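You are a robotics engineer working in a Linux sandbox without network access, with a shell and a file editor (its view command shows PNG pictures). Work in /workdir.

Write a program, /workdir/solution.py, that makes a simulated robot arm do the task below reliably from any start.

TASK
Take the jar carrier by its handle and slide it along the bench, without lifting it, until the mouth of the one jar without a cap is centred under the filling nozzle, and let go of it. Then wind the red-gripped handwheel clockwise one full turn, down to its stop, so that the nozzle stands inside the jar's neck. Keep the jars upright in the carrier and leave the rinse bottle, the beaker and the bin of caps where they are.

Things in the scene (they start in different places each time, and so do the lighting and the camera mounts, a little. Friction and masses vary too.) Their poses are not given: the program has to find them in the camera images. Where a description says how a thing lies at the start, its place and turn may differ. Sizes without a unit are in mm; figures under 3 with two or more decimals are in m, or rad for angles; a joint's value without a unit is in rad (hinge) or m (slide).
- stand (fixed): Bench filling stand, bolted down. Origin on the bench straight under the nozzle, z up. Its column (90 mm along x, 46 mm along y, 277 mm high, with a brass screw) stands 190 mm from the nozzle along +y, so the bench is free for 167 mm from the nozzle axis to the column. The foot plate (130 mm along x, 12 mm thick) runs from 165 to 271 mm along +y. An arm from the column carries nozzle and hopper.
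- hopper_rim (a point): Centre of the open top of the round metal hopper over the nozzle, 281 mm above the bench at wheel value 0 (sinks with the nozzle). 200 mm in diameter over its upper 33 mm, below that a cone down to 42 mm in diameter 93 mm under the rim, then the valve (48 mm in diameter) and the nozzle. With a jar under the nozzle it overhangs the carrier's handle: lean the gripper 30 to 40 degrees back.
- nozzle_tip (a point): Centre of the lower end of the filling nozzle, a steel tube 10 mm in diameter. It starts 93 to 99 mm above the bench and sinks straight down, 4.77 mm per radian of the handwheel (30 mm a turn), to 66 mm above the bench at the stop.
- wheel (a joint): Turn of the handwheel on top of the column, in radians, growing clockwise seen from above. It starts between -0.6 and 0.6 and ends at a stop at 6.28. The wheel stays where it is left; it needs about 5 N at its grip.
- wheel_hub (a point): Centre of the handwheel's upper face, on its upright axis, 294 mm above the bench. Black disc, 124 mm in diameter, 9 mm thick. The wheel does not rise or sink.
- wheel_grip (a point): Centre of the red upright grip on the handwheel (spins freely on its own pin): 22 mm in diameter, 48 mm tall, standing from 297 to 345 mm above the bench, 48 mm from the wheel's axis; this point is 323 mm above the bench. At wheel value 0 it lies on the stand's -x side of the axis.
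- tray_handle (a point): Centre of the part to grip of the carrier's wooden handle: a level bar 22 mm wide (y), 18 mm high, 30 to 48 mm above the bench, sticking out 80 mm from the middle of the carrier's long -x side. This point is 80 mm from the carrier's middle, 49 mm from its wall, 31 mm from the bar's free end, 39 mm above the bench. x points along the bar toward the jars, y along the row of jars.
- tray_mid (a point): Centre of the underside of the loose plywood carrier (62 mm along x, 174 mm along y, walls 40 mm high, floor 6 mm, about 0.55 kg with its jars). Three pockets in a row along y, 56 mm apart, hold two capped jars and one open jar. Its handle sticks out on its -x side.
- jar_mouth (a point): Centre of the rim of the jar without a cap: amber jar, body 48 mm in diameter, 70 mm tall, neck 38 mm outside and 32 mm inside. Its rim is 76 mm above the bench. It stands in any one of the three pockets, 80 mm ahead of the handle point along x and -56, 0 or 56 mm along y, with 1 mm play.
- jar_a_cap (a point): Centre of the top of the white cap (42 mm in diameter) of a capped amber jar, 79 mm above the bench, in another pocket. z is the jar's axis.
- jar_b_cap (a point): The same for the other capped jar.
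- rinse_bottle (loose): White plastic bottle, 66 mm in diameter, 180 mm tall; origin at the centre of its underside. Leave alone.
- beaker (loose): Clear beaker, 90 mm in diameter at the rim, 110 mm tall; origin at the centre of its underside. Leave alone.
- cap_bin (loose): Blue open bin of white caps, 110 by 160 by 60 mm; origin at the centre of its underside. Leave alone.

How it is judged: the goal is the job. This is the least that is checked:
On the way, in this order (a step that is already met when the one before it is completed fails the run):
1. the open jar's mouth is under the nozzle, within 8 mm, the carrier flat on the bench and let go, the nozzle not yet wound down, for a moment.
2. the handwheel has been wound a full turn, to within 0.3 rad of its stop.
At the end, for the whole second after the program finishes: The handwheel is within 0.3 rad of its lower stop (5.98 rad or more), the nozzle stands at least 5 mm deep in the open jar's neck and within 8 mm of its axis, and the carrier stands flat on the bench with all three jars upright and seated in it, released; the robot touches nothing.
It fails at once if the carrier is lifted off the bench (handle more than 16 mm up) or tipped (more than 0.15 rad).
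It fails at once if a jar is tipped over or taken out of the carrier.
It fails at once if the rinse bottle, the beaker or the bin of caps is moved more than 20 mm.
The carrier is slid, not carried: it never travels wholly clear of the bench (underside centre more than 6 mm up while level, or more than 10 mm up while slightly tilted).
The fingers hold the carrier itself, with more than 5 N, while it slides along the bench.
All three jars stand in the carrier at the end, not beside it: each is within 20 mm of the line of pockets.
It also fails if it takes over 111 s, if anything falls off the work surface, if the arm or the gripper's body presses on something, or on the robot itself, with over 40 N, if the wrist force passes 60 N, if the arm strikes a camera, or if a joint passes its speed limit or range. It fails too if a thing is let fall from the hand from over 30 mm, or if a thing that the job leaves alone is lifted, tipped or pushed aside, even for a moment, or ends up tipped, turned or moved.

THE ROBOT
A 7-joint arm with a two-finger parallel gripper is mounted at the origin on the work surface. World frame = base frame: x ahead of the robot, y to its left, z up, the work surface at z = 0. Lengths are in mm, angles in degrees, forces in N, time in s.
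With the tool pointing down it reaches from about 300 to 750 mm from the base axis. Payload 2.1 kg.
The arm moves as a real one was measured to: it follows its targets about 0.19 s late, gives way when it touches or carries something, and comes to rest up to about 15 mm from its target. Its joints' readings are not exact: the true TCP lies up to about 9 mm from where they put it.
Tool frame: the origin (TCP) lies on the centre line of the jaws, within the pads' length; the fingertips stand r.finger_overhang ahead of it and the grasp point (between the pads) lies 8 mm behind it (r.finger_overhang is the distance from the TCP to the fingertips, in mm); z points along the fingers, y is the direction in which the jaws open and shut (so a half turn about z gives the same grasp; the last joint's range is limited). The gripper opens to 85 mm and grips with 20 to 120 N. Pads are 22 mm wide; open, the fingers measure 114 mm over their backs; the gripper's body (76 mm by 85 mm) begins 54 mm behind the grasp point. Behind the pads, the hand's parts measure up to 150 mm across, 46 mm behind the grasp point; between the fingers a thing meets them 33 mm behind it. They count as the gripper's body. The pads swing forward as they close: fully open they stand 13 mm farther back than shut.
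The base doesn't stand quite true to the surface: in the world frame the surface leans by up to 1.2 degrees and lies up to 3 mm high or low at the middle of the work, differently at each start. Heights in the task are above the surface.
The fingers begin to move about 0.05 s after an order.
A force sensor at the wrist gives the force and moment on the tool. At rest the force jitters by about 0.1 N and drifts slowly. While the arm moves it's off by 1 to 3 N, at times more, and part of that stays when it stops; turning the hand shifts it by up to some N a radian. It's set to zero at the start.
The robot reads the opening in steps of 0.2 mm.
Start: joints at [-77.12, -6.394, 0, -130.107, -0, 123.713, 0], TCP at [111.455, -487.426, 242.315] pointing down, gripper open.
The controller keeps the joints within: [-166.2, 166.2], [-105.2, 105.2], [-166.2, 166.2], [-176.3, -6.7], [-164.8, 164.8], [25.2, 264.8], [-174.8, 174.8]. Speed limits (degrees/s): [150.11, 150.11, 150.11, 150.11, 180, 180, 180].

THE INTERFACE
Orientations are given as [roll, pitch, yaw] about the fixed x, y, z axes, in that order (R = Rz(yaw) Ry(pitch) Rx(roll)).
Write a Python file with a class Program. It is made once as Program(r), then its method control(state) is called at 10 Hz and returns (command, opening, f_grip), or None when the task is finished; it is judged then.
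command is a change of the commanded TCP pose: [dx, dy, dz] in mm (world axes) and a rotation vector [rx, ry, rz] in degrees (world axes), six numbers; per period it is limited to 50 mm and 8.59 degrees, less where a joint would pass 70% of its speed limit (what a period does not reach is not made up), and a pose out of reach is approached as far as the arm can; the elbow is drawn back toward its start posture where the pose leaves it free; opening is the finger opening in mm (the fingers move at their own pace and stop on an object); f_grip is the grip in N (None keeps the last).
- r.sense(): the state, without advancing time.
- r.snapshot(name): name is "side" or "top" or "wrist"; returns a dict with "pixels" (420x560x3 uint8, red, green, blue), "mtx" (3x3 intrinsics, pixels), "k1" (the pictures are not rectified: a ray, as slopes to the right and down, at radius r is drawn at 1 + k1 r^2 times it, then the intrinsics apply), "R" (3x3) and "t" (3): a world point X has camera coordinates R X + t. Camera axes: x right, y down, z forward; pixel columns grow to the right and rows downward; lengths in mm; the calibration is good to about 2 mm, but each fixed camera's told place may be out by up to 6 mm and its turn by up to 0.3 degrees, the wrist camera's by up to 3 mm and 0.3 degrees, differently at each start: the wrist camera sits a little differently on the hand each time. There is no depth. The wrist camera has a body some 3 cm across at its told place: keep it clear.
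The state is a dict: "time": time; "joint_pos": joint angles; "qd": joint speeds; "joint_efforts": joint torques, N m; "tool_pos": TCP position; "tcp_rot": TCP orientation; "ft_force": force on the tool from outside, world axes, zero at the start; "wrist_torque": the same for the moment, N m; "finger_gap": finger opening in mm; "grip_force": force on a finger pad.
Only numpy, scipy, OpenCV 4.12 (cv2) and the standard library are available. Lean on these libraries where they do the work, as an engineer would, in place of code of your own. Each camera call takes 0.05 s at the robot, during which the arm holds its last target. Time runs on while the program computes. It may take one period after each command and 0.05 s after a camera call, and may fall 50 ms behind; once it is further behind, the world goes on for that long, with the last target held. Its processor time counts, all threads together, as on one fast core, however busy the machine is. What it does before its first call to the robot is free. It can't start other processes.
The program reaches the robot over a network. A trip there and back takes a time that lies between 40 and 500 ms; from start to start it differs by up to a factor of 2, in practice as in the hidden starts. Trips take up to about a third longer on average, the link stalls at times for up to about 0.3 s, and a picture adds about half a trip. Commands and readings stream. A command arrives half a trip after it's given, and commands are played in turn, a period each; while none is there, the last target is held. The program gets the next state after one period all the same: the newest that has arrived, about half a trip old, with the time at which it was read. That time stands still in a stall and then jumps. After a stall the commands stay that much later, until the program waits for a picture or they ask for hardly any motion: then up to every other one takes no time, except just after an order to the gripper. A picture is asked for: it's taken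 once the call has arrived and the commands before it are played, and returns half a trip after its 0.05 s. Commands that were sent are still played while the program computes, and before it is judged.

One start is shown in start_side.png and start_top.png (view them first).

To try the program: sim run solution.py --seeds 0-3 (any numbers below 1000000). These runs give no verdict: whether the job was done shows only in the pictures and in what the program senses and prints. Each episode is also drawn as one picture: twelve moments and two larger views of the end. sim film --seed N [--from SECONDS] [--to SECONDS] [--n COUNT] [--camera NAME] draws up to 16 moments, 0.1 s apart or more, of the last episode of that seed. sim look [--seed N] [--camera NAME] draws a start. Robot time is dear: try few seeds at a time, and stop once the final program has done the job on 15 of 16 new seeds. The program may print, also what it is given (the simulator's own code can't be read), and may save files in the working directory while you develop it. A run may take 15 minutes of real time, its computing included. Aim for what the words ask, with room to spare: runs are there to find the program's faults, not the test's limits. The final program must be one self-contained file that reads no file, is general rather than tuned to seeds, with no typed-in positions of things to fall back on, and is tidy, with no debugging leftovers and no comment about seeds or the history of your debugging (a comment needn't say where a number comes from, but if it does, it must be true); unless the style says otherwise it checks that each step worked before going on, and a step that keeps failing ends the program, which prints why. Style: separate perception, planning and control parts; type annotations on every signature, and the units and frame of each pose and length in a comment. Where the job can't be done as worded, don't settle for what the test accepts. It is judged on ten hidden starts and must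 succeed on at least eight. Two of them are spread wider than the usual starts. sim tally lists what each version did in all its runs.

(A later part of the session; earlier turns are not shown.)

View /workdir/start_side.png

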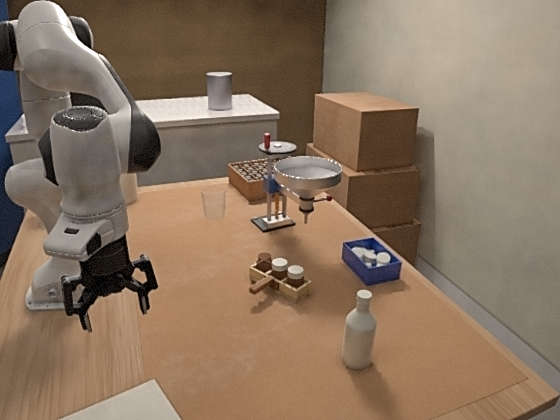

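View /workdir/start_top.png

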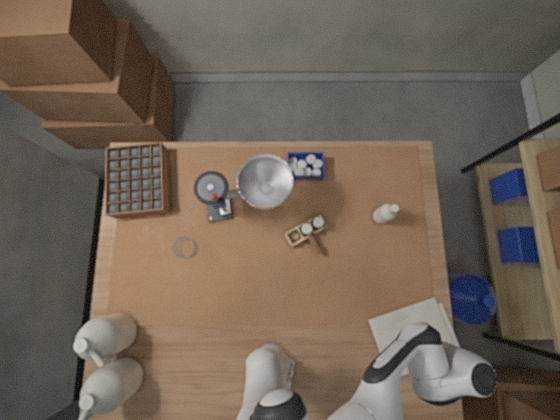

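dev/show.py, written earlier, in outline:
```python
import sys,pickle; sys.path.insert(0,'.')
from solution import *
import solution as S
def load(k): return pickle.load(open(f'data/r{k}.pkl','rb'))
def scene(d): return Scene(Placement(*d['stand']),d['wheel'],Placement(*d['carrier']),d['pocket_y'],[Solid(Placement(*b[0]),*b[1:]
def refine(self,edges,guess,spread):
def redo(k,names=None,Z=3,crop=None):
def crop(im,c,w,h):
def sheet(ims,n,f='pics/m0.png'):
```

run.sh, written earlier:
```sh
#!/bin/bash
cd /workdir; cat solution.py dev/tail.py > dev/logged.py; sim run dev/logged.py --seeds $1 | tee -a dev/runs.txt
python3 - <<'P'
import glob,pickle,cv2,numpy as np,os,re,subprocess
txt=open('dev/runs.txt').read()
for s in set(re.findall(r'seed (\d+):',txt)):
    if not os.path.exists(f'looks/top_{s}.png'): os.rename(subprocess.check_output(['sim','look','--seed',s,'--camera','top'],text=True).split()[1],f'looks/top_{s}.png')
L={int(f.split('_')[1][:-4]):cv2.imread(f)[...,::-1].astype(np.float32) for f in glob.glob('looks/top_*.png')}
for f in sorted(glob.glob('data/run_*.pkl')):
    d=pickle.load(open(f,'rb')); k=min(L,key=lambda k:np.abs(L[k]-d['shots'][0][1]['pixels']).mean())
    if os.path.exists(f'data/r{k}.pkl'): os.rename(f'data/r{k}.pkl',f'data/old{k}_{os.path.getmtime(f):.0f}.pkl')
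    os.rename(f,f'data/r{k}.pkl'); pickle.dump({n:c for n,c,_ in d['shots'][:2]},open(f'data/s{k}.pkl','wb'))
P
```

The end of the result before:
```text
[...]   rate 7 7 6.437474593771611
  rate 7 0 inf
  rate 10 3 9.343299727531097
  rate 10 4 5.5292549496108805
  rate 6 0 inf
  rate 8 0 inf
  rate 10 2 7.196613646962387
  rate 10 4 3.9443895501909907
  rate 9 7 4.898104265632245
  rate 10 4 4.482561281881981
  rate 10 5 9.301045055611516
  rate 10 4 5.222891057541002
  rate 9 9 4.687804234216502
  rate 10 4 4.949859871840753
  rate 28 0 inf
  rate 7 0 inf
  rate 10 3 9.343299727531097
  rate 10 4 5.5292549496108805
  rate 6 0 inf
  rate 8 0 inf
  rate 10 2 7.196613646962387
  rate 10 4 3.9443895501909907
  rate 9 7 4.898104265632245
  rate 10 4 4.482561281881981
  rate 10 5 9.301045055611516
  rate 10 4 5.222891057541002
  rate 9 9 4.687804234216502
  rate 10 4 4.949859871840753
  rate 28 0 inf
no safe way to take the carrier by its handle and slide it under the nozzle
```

```bash
cd /workdir; cat >> dev/tail.py <<'E'
    def wind_wheel(s):
        yield from super().wind_wheel()
        print(f'  DONE at {s.arm.time:.1f}')
        if not VERIFY: return
        sc=s.scene; sc.stand=s.noz
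        def plan(scene,start,camera):
            views=[(scene.carrier.yaw+np.radians(t),np.radians(l),d,d/40+(abs(t)<40)*5) for t,l,d in product((-50,-35,35,50),(37,44),(330,380))]
            return plan_look(scene,start,camera,scene.carrier.to_world([0,.7*scene.pocket_y,70]),scene.stand.to_world([[0,0,100]])+rot_z(scene.carrier.yaw)@[-35,0,0],views)
        def m(f):
            seen=replace(sc,carrier=measure_carrier(f,sc,14),wheel=6.28); seen.stand=measure_nozzle(f,seen,26)
            print('  VERIFY offset (carrier axes)',(seen.to_nozzle()@rot_z(sc.carrier.yaw)[:2,:2]).round(1))
        yield from s.look(plan,m)
    def compare_jar_and_nozzle(s,f):
        super().compare_jar_and_nozzle(f); s.noz=s.scene.stand; print('   offset (carrier axes)',(s.scene.to_nozzle()@rot_z(s.scene.carrier.yaw)[:2,:2]).round(1))
VERIFY=True
E
dev/run.sh 22,9,50
```

```text
seed 22: ran (12.16 s, 1.69 s of it while the program computed)
  peaks (forces smoothed over 0.04 s; joint_speed as a share of its limit): {'wrist_N': 0.55, 'joint_speed': 0.32}
  printed:
      stand (480.0,-148.0,-1.0deg,0.0) w -0.00 carrier (672.0,-172.0,-12.0deg,0.0) -56.0 trip 0.27
      6.4 measure_carrier (672.4,-172.6,-11.1deg,-13.5)
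    Stopped at 6.4 s: no safe way to take the carrier by its handle and slide it under the nozzle.
seed 9: ran (64.11 s, 2.43 s of it while the program computed)
  peaks (forces smoothed over 0.04 s; joint_speed as a share of its limit): {'wrist_N': 15.03, 'joint_speed': 0.39}
  printed:
      stand (604.0,-32.0,15.0deg,0.0) w 0.35 carrier (508.0,-336.0,-36.0deg,0.0) 56.0 trip 0.28
      5.7 measure_carrier (510.3,-345.7,-40.7deg,-0.4)
      5.7 transfer lean 40 roll 0 cost 23 goal (605.9,-88.0,2.0deg,-0.4)
      12.2 gripped gap 21.1 F [-0.3  1.   1.1] err [-0.4 -0.2 -1.5 -0.   0.1 -0.1]
      18.8 left at (607.5,-90.3,0.9deg,-0.4) True
      21.3 measure_carrier (606.8,-84.9,2.0deg,-0.7)
      21.3 measure_nozzle (598.9,-28.3,15.0deg,-0.7)
       offset (carrier axes) [-5.9  0.7]
    21.3 s: the open jar stands 6.0 mm from the nozzle's axis.
      21.3 transfer lean 40 roll 0 cost 10 goal (601.5,-89.8,0.9deg,-0.7)
      25.9 gripped gap 21.1 F [-2.1  0.3  1.7] err [ 0.1  0.1 -1.2  0.   0.  -0. ]
      30.1 left at (601.8,-90.4,0.8deg,-0.7) True
      32.7 measure_carrier (602.1,-85.3,1.8deg,-0.9)
      32.7 measure_nozzle (599.4,-28.1,15.0deg,-0.9)
       offset (carrier axes) [-0.9  1.2]
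    32.7 s: the open jar stands 1.5 mm from the nozzle's axis.
      39.4 measure_wheel (604.6,-39.3,15.0deg,-3.7) 0.30
      53.1 cranked to 6.29
      57.1 measure_wheel (604.6,-39.2,15.0deg,-3.8) 6.31
    57.1 s: the wheel stands at 6.31 rad.
      DONE at 57.1
      61.5 measure_carrier (597.0,-97.8,0.9deg,-8.7)
      61.5 measure_nozzle (593.2,-39.9,15.0deg,-8.7)
      VERIFY offset (carrier axes) [-2.9  2. ]
seed 50: ran (91.97 s, 2.51 s of it while the program computed)
  peaks (forces smoothed over 0.04 s; joint_speed as a share of its limit): {'wrist_N': 14.52, 'joint_speed': 0.43}
  printed:
      stand (620.0,80.0,17.0deg,0.0) w -0.33 carrier (588.0,-360.0,-8.0deg,0.0) 56.0 trip 0.36
      6.5 measure_carrier (592.8,-359.7,-8.4deg,-6.7)
      6.5 transfer lean 40 roll 0 cost 20 goal (632.0,25.3,12.4deg,-6.7)
      13.6 gripped gap 21.1 F [-0.8  0.2  1.1] err [-0.2 -0.  -0.4  0.1 -0.1 -0.1]
      24.8 left at (631.7,24.9,10.6deg,-6.7) True
      27.7 measure_carrier (633.7,28.6,10.2deg,-1.1)
      27.7 measure_nozzle (626.0,92.3,17.0deg,-1.1)
       offset (carrier axes) [3.8 8. ]
    27.7 s: the open jar stands 8.9 mm from the nozzle's axis.
      27.7 transfer lean 40 roll 0 cost 9 goal (633.9,33.5,10.6deg,-1.1)
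      32.8 gripped gap 20.9 F [-1.5 -0.1  1.3] err [ 0.1  0.8 -1.1  0.1  0.   0. ]
      41.1 left at (634.5,33.6,10.0deg,-1.1) True
      43.9 measure_carrier (638.3,37.1,9.6deg,-1.3)
      43.9 measure_nozzle (626.2,91.9,17.0deg,-1.3)
       offset (carrier axes) [-2.8  0.1]
    43.9 s: the open jar stands 2.8 mm from the nozzle's axis.
      43.9 transfer lean 40 roll 0 cost 9 goal (631.8,33.2,10.0deg,-1.3)
      48.9 gripped gap 20.9 F [-1.7 -0.3  1.3] err [ 0.1  0.1 -1.2 -0.   0.  -0. ]
      56.2 left at (631.6,33.7,9.9deg,-1.3) True
      59.2 measure_carrier (636.1,37.0,9.3deg,-1.0)
      59.2 measure_nozzle (625.6,91.7,17.0deg,-1.0)
       offset (carrier axes) [-1.6 -0.3]
    59.2 s: the open jar stands 1.7 mm from the nozzle's axis.
      64.3 measure_wheel (632.7,83.3,17.0deg,1.7) -0.34
      78.8 cranked to 6.25
      83.2 measure_wheel (631.5,79.9,17.0deg,1.1) 6.27
    83.2 s: the wheel stands at 6.27 rad.
      DONE at 83.2
      89.0 measure_carrier (632.9,25.0,8.5deg,-8.5)
      89.0 measure_nozzle (621.2,81.2,17.0deg,-8.5)
      VERIFY offset (carrier axes) [-3.2  1.5]
seed 9 drawn, picture: /workdir/pics/film_34_9.png
seed 22 drawn, picture: /workdir/pics/film_34_22.png
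seed 50 drawn, picture: /workdir/pics/film_34_50.png
3 run
```

```bash
cd /workdir; python3 -c "
import sys;sys.path.insert(0,'dev')
from show import *
N=('measure_carrier','measure_nozzle')
a=redo(22,N,2.2)+redo(9,N,2.2)+redo(50,N,2.2)[1:]
sheet([crop(im,c+[0,-40],600,600) for im,c in a],3);trace(50,13,25,4);trace(50,32,42,3)"
```

View /workdir/pics/m0.png

```text
22 3 measure_carrier sup 0.87 n 256 [ 672.4 -172.6  -11.1  -13.5] 
9 3 measure_carrier sup 0.82 n 246 [ 5.103e+02 -3.457e+02 -4.070e+01 -4.000e-01] 
9 4 measure_carrier sup 0.86 n 247 [606.8 -84.9   2.   -0.7] 
9 4 measure_nozzle sup 0.92 n 83 [598.9 -28.3  15.   -0.7] 
9 5 measure_carrier sup 0.84 n 247 [602.1 -85.3   1.8  -0.9] 
9 5 measure_nozzle sup 0.93 n 82 [599.4 -28.1  15.   -0.9] 
9 8 measure_carrier sup 0.79 n 251 [597.  -97.8   0.9  -8.7] 
9 8 measure_nozzle sup 0.92 n 93 [593.2 -39.9  15.   -8.7] 
50 3 measure_carrier sup 0.87 n 246 [ 592.8 -359.7   -8.4   -6.7] 
50 4 measure_carrier sup 0.80 n 246 [633.7  28.6  10.2  -1.1] 
50 4 measure_nozzle sup 0.87 n 85 [626.   92.3  17.   -1.1] 
50 5 measure_carrier sup 0.80 n 248 [638.3  37.1   9.6  -1.3] 
50 5 measure_nozzle sup 0.89 n 85 [626.2  91.9  17.   -1.3] 
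50 6 measure_carrier sup 0.76 n 248 [636.1  37.    9.3  -1. ] 
50 6 measure_nozzle sup 0.87 n 85 [625.6  91.7  17.   -1. ] 
50 9 measure_carrier sup 0.76 n 247 [632.9  25.    8.5  -8.5] 
50 9 measure_nozzle sup 0.84 n 96 [621.2  81.2  17.   -8.5] 
13.2 reach [ 505.1 -347.2   30.5] e [-0.6 -0.4  0.2 -0.1  0.1  0. ] trim [ 4.3 -5.3  1.1] F [ 0.1 -0.2 -0.1] M [ 0.1  0.9 -0. ] g 38.3 0 [-20.4 200.5]
13.6 slide [ 505.9 -346.8   30.8] e [ 0.2 -0.3  0.4 -0.1  0.1  0. ] trim [ 4.3 -5.3  0.9] F [-0.8  0.2  1.1] M [0.6 0.7 0.1] g 21.1 60 [-20.4 200.6]
14.0 slide [ 505.9 -346.8   30.8] e [-0.8 -8.8  0.4 -0.1  0.1 -0.5] trim [ 4.3 -5.3  0.1] F [-0.7  0.4  1.1] M [0.6 0.7 0.1] g 21.1 60 [-20.4 200.6]
14.4 slide [ 506.  -346.8   30.8] e [ -2.8 -27.1   0.4  -0.2   0.   -1.5] trim [ 4.3 -5.3 -0.6] F [-1.2  0.1  1.8] M [0.5 0.7 0.1] g 21.1 60 [-20.4 200.6]
14.8 slide [ 507.6 -345.5   30.8] e [ -4.2 -52.    0.5  -0.5  -0.2  -2.9] trim [ 4.3 -5.3 -1.3] F [-1.3 -2.1  1.3] M [ 0.3  0.7 -0.5] g 21.1 60 [-20.4 201.2]
15.2 slide [ 513.7 -329.7   29.9] e [ -1.8 -68.6  -0.4  -0.6  -0.7  -3.6] trim [ 4.3 -5.3 -1.8] F [ 0.2 -2.6  2.3] M [ 0.1  0.6 -0.5] g 21.1 59 [-20.4 202.7]
15.6 slide [ 521.4 -303.    29. ] e [  1.7 -78.7  -1.3  -0.5  -1.6  -4.2] trim [ 4.3 -5.3 -2. ] F [-0.5 -2.5  3.8] M [-0.1  0.3 -0.6] g 21.1 59 [-19.8 205.4]
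16.0 slide [ 527.7 -270.2   29. ] e [  3.5 -85.1  -1.3  -0.4  -1.9  -4.7] trim [ 4.3 -5.3 -2. ] F [-0.5 -3.   3.6] M [-0.1  0.1 -0.7] g 21.1 59 [-18.7 208. ]
16.4 slide [ 532.7 -233.5   29.4] e [  3.9 -88.3  -0.9  -0.3  -2.   -5. ] trim [ 4.3 -5.3 -2. ] F [-0.2 -2.8  4.9] M [-0.1  0.1 -0.7] g 21.1 59 [-17.2 210.3]
16.8 slide [ 537.7 -193.9   29.9] e [  4.5 -87.4  -0.4  -0.3  -2.   -5. ] trim [ 4.3 -5.3 -1.9] F [ 0.1 -3.7  4.2] M [-0.  -0.  -0.7] g 21.1 59 [-15.4 212.7]
17.2 slide [ 542.5 -154.5   30.4] e [  5.3 -83.8   0.   -0.2  -2.   -4.9] trim [ 4.3 -5.3 -2. ] F [ 0.3 -4.1  4. ] M [ 0.  -0.1 -0.7] g 21.1 59 [-13.5 214.7]
17.6 slide [ 547.5 -113.2   30.9] e [  6.7 -73.6   0.5  -0.2  -1.9  -4.4] trim [ 4.3 -5.3 -1.6] F [-0.5 -3.7  4.5] M [ 0.1 -0.1 -0.7] g 21.1 59 [-11.4 216.5]
18.1 slide [551.6 -79.1  31.3] e [  8.  -63.9   0.9  -0.1  -1.9  -3.9] trim [ 4.3 -5.3 -1.3] F [ 0.1 -2.9  4.6] M [ 0.1 -0.1 -0.8] g 21.1 60 [ -9.6 217.7]
18.5 slide [555.2 -47.8  31.7] e [  9.8 -48.5   1.3  -0.1  -1.8  -3.1] trim [ 4.3 -5.3 -0.9] F [ 0.4 -3.7  5.4] M [ 0.1 -0.1 -0.7] g 21.1 60 [ -8.2 218.4]
18.8 slide [557.3 -25.3  32. ] e [ 11.2 -31.7   1.7  -0.1  -1.7  -2.1] trim [ 4.3 -5.3 -0.6] F [ 0.4 -4.3  4.9] M [ 0.2 -0.1 -0.7] g 21.1 60 [ -7.4 218.8]
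19.2 slide [558.   -9.3  32.3] e [ 12.  -15.8   2.   -0.2  -1.6  -1.3] trim [ 4.3 -5.3 -0.2] F [ 1.  -3.4  5.4] M [ 0.2 -0.1 -0.7] g 21.1 60 [ -7.3 219. ]
19.6 slide [558.2  -5.6  32.6] e [ 12.2 -12.    2.3  -0.4  -1.5  -1.3] trim [ 4.3 -5.3  0.3] F [-0.8 -3.2  6.5] M [ 0.3  0.  -0.5] g 21.1 60 [ -7.3 219. ]
20.1 slide [557.9  -5.3  32.9] e [ 11.9 -11.7   2.5  -0.5  -1.4  -1.6] trim [-5.2  4.4  1. ] F [-1.  -3.   6.5] M [ 0.4  0.  -0.4] g 21.1 60 [ -7.3 219.1]
20.4 slide [557.2  -4.3  33. ] e [ 11.2 -10.8   2.7  -0.5  -1.5  -1.7] trim [-5.2  4.4  1.4] F [ 2.7 -3.7  4.3] M [ 0.1 -0.1 -0.9] g 21.1 59 [ -7.7 219.3]
20.8 slide [551.7   6.   32.8] e [ 5.7 -0.5  2.5 -0.3 -1.6 -1.4] trim [-10.3   6.    1.6] F [ 1.8 -2.2  4.3] M [ 0.4 -0.1 -0.6] g 21.1 59 [ -7.7 220.6]
21.2 slide [551.5   6.1  33. ] e [ 5.5 -0.3  2.6 -0.4 -1.5 -1.6] trim [-10.3   6.    1.6] F [ 1.4 -1.9  4.4] M [ 0.5 -0.1 -0.5] g 21.1 59 [ -7.7 220.6]
21.6 slide [549.8   7.   32.9] e [ 3.7  0.5  2.6 -0.4 -1.6 -1.7] trim [-10.3   6.    1.7] F [ 2.6 -1.8  4. ] M [ 0.4 -0.3 -0.6] g 21.1 59 [ -7.8 221. ]
22.0 slide [548.    7.8  33. ] e [ 2.   1.3  2.7 -0.4 -1.5 -1.7] trim [-13.1   6.7   1.6] F [ 2.4 -1.7  3.7] M [ 0.5 -0.2 -0.6] g 21.1 59 [ -8.  221.2]
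22.4 slide [547.9   7.8  33. ] e [ 1.9  1.4  2.7 -0.4 -1.5 -1.7] trim [-13.1   6.7   1.6] F [ 2.5 -1.7  3.9] M [ 0.5 -0.2 -0.6] g 21.1 59 [ -8.4 221.3]
22.9 slide [545.6   8.7  33. ] e [-0.4  2.2  2.7 -0.4 -1.6 -1.7] trim [-13.1   6.7   1.5] F [ 2.4 -1.5  4. ] M [ 0.5 -0.3 -0.6] g 21.1 59 [ -8.6 221.7]
23.2 release [545.3   8.8  33. ] e [-0.7  2.3  2.7 -0.4 -1.6 -1.7] trim [-13.1   6.7   1.5] F [ 2.9 -1.6  3.7] M [ 0.5 -0.3 -0.6] g 21.1 59 [ -8.8 221.7]
23.6 release [538.8  11.3  29.1] e [-7.2  4.8 -1.2 -0.5 -0.9 -1.2] trim [-13.1   6.7   1.5] F [-0.6 -0.8 -0.2] M [-0.1  0.9 -0. ] g 43.1 0 [ -9.2 221.7]
24.0 release [534.5  12.5  26.5] e [  2.9   9.2 -21.4  -0.6  -0.4  -1. ] trim [-6.8  3.5  0.8] F [ 0.3 -0.3  0.1] M [-0.2  0.9 -0. ] g 54.0 0 [ -9.3 221.7]
24.4 release [534.3  12.4  26.3] e [ 24.8  13.9 -48.7  -0.7  -0.4  -0.7] trim [-3.6  1.8  0.4] F [ 0.4 -0.4  0.2] M [-0.2  0.9 -0. ] g 54.0 0 [ -9.7 221.7]
32.0 reach [544.9   7.8  36.8] e [-0.3 -0.9  0.9 -0.1  0.  -0. ] trim [5.8 0.4 3.2] F [-0.2  0.1  0.1] M [-0.2  0.9 -0. ] g 54.0 0 [-12.4 218.7]
32.3 reach [544.9   7.7  36.8] e [-0.3 -1.   0.9 -0.1  0.  -0. ] trim [5.8 0.4 3.2] F [ 0.1 -0.1 -0.1] M [-0.2  0.9 -0. ] g 52.6 0 [-12.4 218.7]
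32.6 reach [545.1   7.9  36.9] e [-0.1 -0.8  1.1 -0.1 -0.  -0. ] trim [5.8 0.4 3.2] F [-1.5 -0.1  1.2] M [0.1 1.1 0.1] g 20.9 60 [-12.3 218.7]
32.9 slide [545.1   7.9  37. ] e [-2.  -8.   1.1 -0.1 -0.  -0. ] trim [5.8 0.4 2.6] F [-1.5 -0.1  1.2] M [0.1 1.  0.1] g 20.9 60 [-12.3 218.7]
33.3 slide [545.1   7.9  37. ] e [-2.3 -9.3  1.1 -0.1 -0.  -0. ] trim [5.8 0.4 2. ] F [-1.5 -0.1  1.3] M [0.1 1.  0.1] g 20.9 60 [-12.3 218.7]
33.5 slide [545.5   8.8  36.9] e [-2.  -8.4  1.1 -0.1 -0.  -0.3] trim [5.8 0.4 1.5] F [-1.1 -1.7  1.7] M [-0.2  0.9 -0.3] g 20.9 60 [-11.6 218.8]
33.8 slide [546.6  11.6  37. ] e [-0.9 -5.7  1.1 -0.1 -0.  -0.6] trim [5.8 0.4 0.9] F [-0.8 -1.6  0.8] M [-0.3  0.9 -0.4] g 20.9 60 [-10.5 218.8]
34.1 slide [546.8  11.9  37. ] e [-0.7 -5.4  1.1 -0.1 -0.1 -0.6] trim [5.6 4.8 0.3] F [-0.8 -1.5  1.5] M [-0.2  0.9 -0.3] g 20.9 60 [-10.5 218.8]
34.4 slide [546.8  11.9  36.9] e [-0.7 -5.4  1.1 -0.1 -0.1 -0.6] trim [ 5.6  4.8 -0.2] F [-0.9 -1.7  1.7] M [-0.3  0.9 -0.4] g 20.9 60 [-10.5 218.9]
34.7 slide [547.   13.   36.9] e [-0.5 -4.3  1.  -0.  -0.1 -0.7] trim [ 5.6  4.8 -0.6] F [-0.5 -2.1  1.3] M [-0.4  0.8 -0.5] g 20.9 60 [-10.1 219. ]
35.0 slide [547.9  16.7  36.7] e [ 0.5 -0.6  0.9  0.  -0.2 -0.6] trim [ 5.6  4.8 -1.1] F [-0.7 -1.9  1.8] M [-0.4  0.8 -0.4] g 20.9 60 [ -9.6 219.1]
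35.4 slide [547.9  16.7  36.7] e [ 0.5 -0.6  0.8  0.  -0.3 -0.6] trim [ 4.5  5.8 -1.4] F [-0.6 -2.   2.2] M [-0.4  0.8 -0.4] g 20.9 60 [ -9.6 219.2]
35.6 slide [547.9  16.8  36.6] e [ 0.5 -0.5  0.8  0.  -0.3 -0.6] trim [ 4.5  5.8 -1.8] F [-0.8 -2.   2.4] M [-0.4  0.8 -0.4] g 20.9 60 [ -9.6 219.3]
35.9 slide [548.   17.4  36.5] e [ 0.5  0.1  0.7  0.1 -0.4 -0.7] trim [ 4.5  5.8 -2.2] F [ 0.1 -2.2  1.8] M [-0.4  0.7 -0.5] g 20.9 60 [ -9.5 219.5]
36.2 slide [548.   17.8  36.5] e [ 0.5  0.5  0.6  0.1 -0.5 -0.6] trim [ 3.4  6.  -2.6] F [-0.5 -2.1  2.4] M [-0.4  0.7 -0.5] g 20.9 60 [ -9.5 219.6]
36.5 slide [548.   17.9  36.4] e [ 0.5  0.6  0.5  0.  -0.5 -0.6] trim [ 3.4  6.  -2.9] F [-0.5 -2.3  2.5] M [-0.3  0.6 -0.5] g 20.9 60 [ -9.5 219.7]
36.8 slide [548.   18.   36.3] e [ 0.5  0.7  0.5  0.  -0.6 -0.6] trim [ 3.4  6.  -3.2] F [-0.5 -2.1  2.7] M [-0.3  0.6 -0.5] g 20.9 60 [ -9.5 219.8]
37.1 slide [548.   18.1  36.2] e [ 0.5  0.8  0.4  0.  -0.6 -0.6] trim [ 0.4  6.1 -3.4] F [-0.6 -2.2  2.8] M [-0.3  0.6 -0.5] g 20.9 60 [ -9.5 219.9]
37.4 slide [548.   18.1  36.2] e [ 0.5  0.8  0.3  0.  -0.7 -0.6] trim [ 0.4  6.1 -3.7] F [-0.5 -2.2  2.9] M [-0.2  0.6 -0.5] g 20.9 60 [ -9.5 220. ]
37.8 slide [548.   18.3  36. ] e [ 0.5  1.   0.1  0.  -0.8 -0.6] trim [-2.5  5.5 -3.9] F [-1.  -2.1  3.2] M [-0.2  0.6 -0.5] g 20.9 60 [ -9.5 220.3]
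38.0 slide [548.   18.3  36. ] e [ 0.5  1.1  0.1  0.  -0.9 -0.6] trim [-2.5  5.5 -4. ] F [-0.8 -2.1  3.3] M [-0.2  0.6 -0.4] g 20.9 60 [ -9.5 220.4]
38.3 slide [548.   18.3  35.9] e [ 0.5  1.1  0.1  0.  -0.9 -0.6] trim [-2.5  5.5 -4.2] F [-0.9 -2.1  3.2] M [-0.2  0.6 -0.4] g 20.9 60 [ -9.5 220.5]
38.6 slide [547.8  18.3  35.7] e [ 0.4  1.1 -0.1  0.1 -1.  -0.6] trim [-5.3  4.9 -4.3] F [-0.6 -2.   3.3] M [-0.1  0.5 -0.4] g 20.9 60 [ -9.5 220.8]
38.9 slide [547.8  18.3  35.7] e [ 0.4  1.1 -0.1  0.1 -1.  -0.6] trim [-5.3  4.9 -4.5] F [-0.6 -1.9  3.3] M [-0.1  0.5 -0.4] g 20.9 60 [ -9.5 220.8]
39.2 slide [547.7  18.3  35.7] e [ 0.3  1.1 -0.2  0.1 -1.1 -0.6] trim [-5.3  4.9 -4.8] F [ 1.2 -1.7  2.2] M [-0.1  0.3 -0.4] g 20.9 60 [ -9.5 220.9]
39.5 release [547.6  18.3  35.5] e [ 0.2  1.1 -0.4  0.1 -1.2 -0.6] trim [-5.3  4.9 -4.9] F [ 0.9 -1.7  2.5] M [-0.1  0.3 -0.4] g 20.9 60 [ -9.5 221.2]
39.8 release [547.6  18.3  35.5] e [ 0.2  1.1 -0.4  0.1 -1.2 -0.6] trim [-5.3  4.9 -4.9] F [ 0.8 -1.6  2.6] M [-0.1  0.3 -0.4] g 20.9 60 [ -9.5 221.2]
40.1 release [543.9  21.4  31.2] e [-2.4  4.4 -6.   0.2 -0.7 -0.3] trim [-4.5  4.1 -4.1] F [ 0.2  0.3 -0.7] M [-0.1  0.9 -0. ] g 46.6 0 [ -9.5 221.2]
40.4 release [542.1  23.1  28.5] e [  9.1   8.5 -24.9   0.2  -0.4  -0.2] trim [-2.8  2.5 -2.5] F [ 0.2 -0.   0.2] M [-0.1  0.9 -0. ] g 54.0 0 [ -9.5 221.2]
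40.7 release [542.1  23.1  28.5] e [ 26.9  11.9 -46.4   0.2  -0.4  -0.2] trim [-1.7  1.6 -1.6] F [0.2 0.  0.1] M [-0.1  0.9 -0. ] g 54.0 0 [ -9.5 221.2]
41.0 release [540.9  22.1  30.8] e [ 34.5  12.5 -54.8   0.1  -0.5  -0.2] trim [-1.  1. -1.] F [ 0.6  0.8 -0.5] M [-0.1  0.9 -0. ] g 54.0 0 [ -9.5 221.2]
41.5 free [520.8  12.   65.9] e [ 15.4 -14.9 -50.9  -0.6   0.    0.2] trim [-0.6  0.6 -0.6] F [ 0.7 -0.1 -0.7] M [-0.2  0.9 -0. ] g 54.0 0 [-12.7 220. ]
41.8 free [510.7   8.8  78.9] e [  7.  -47.2 -89.8  -1.1   2.4   0.5] trim [-0.4  0.4 -0.4] F [ 0.4 -0.3  0.4] M [-0.2  0.9 -0. ] g 61.1 0 [-14.2 218.5]
```

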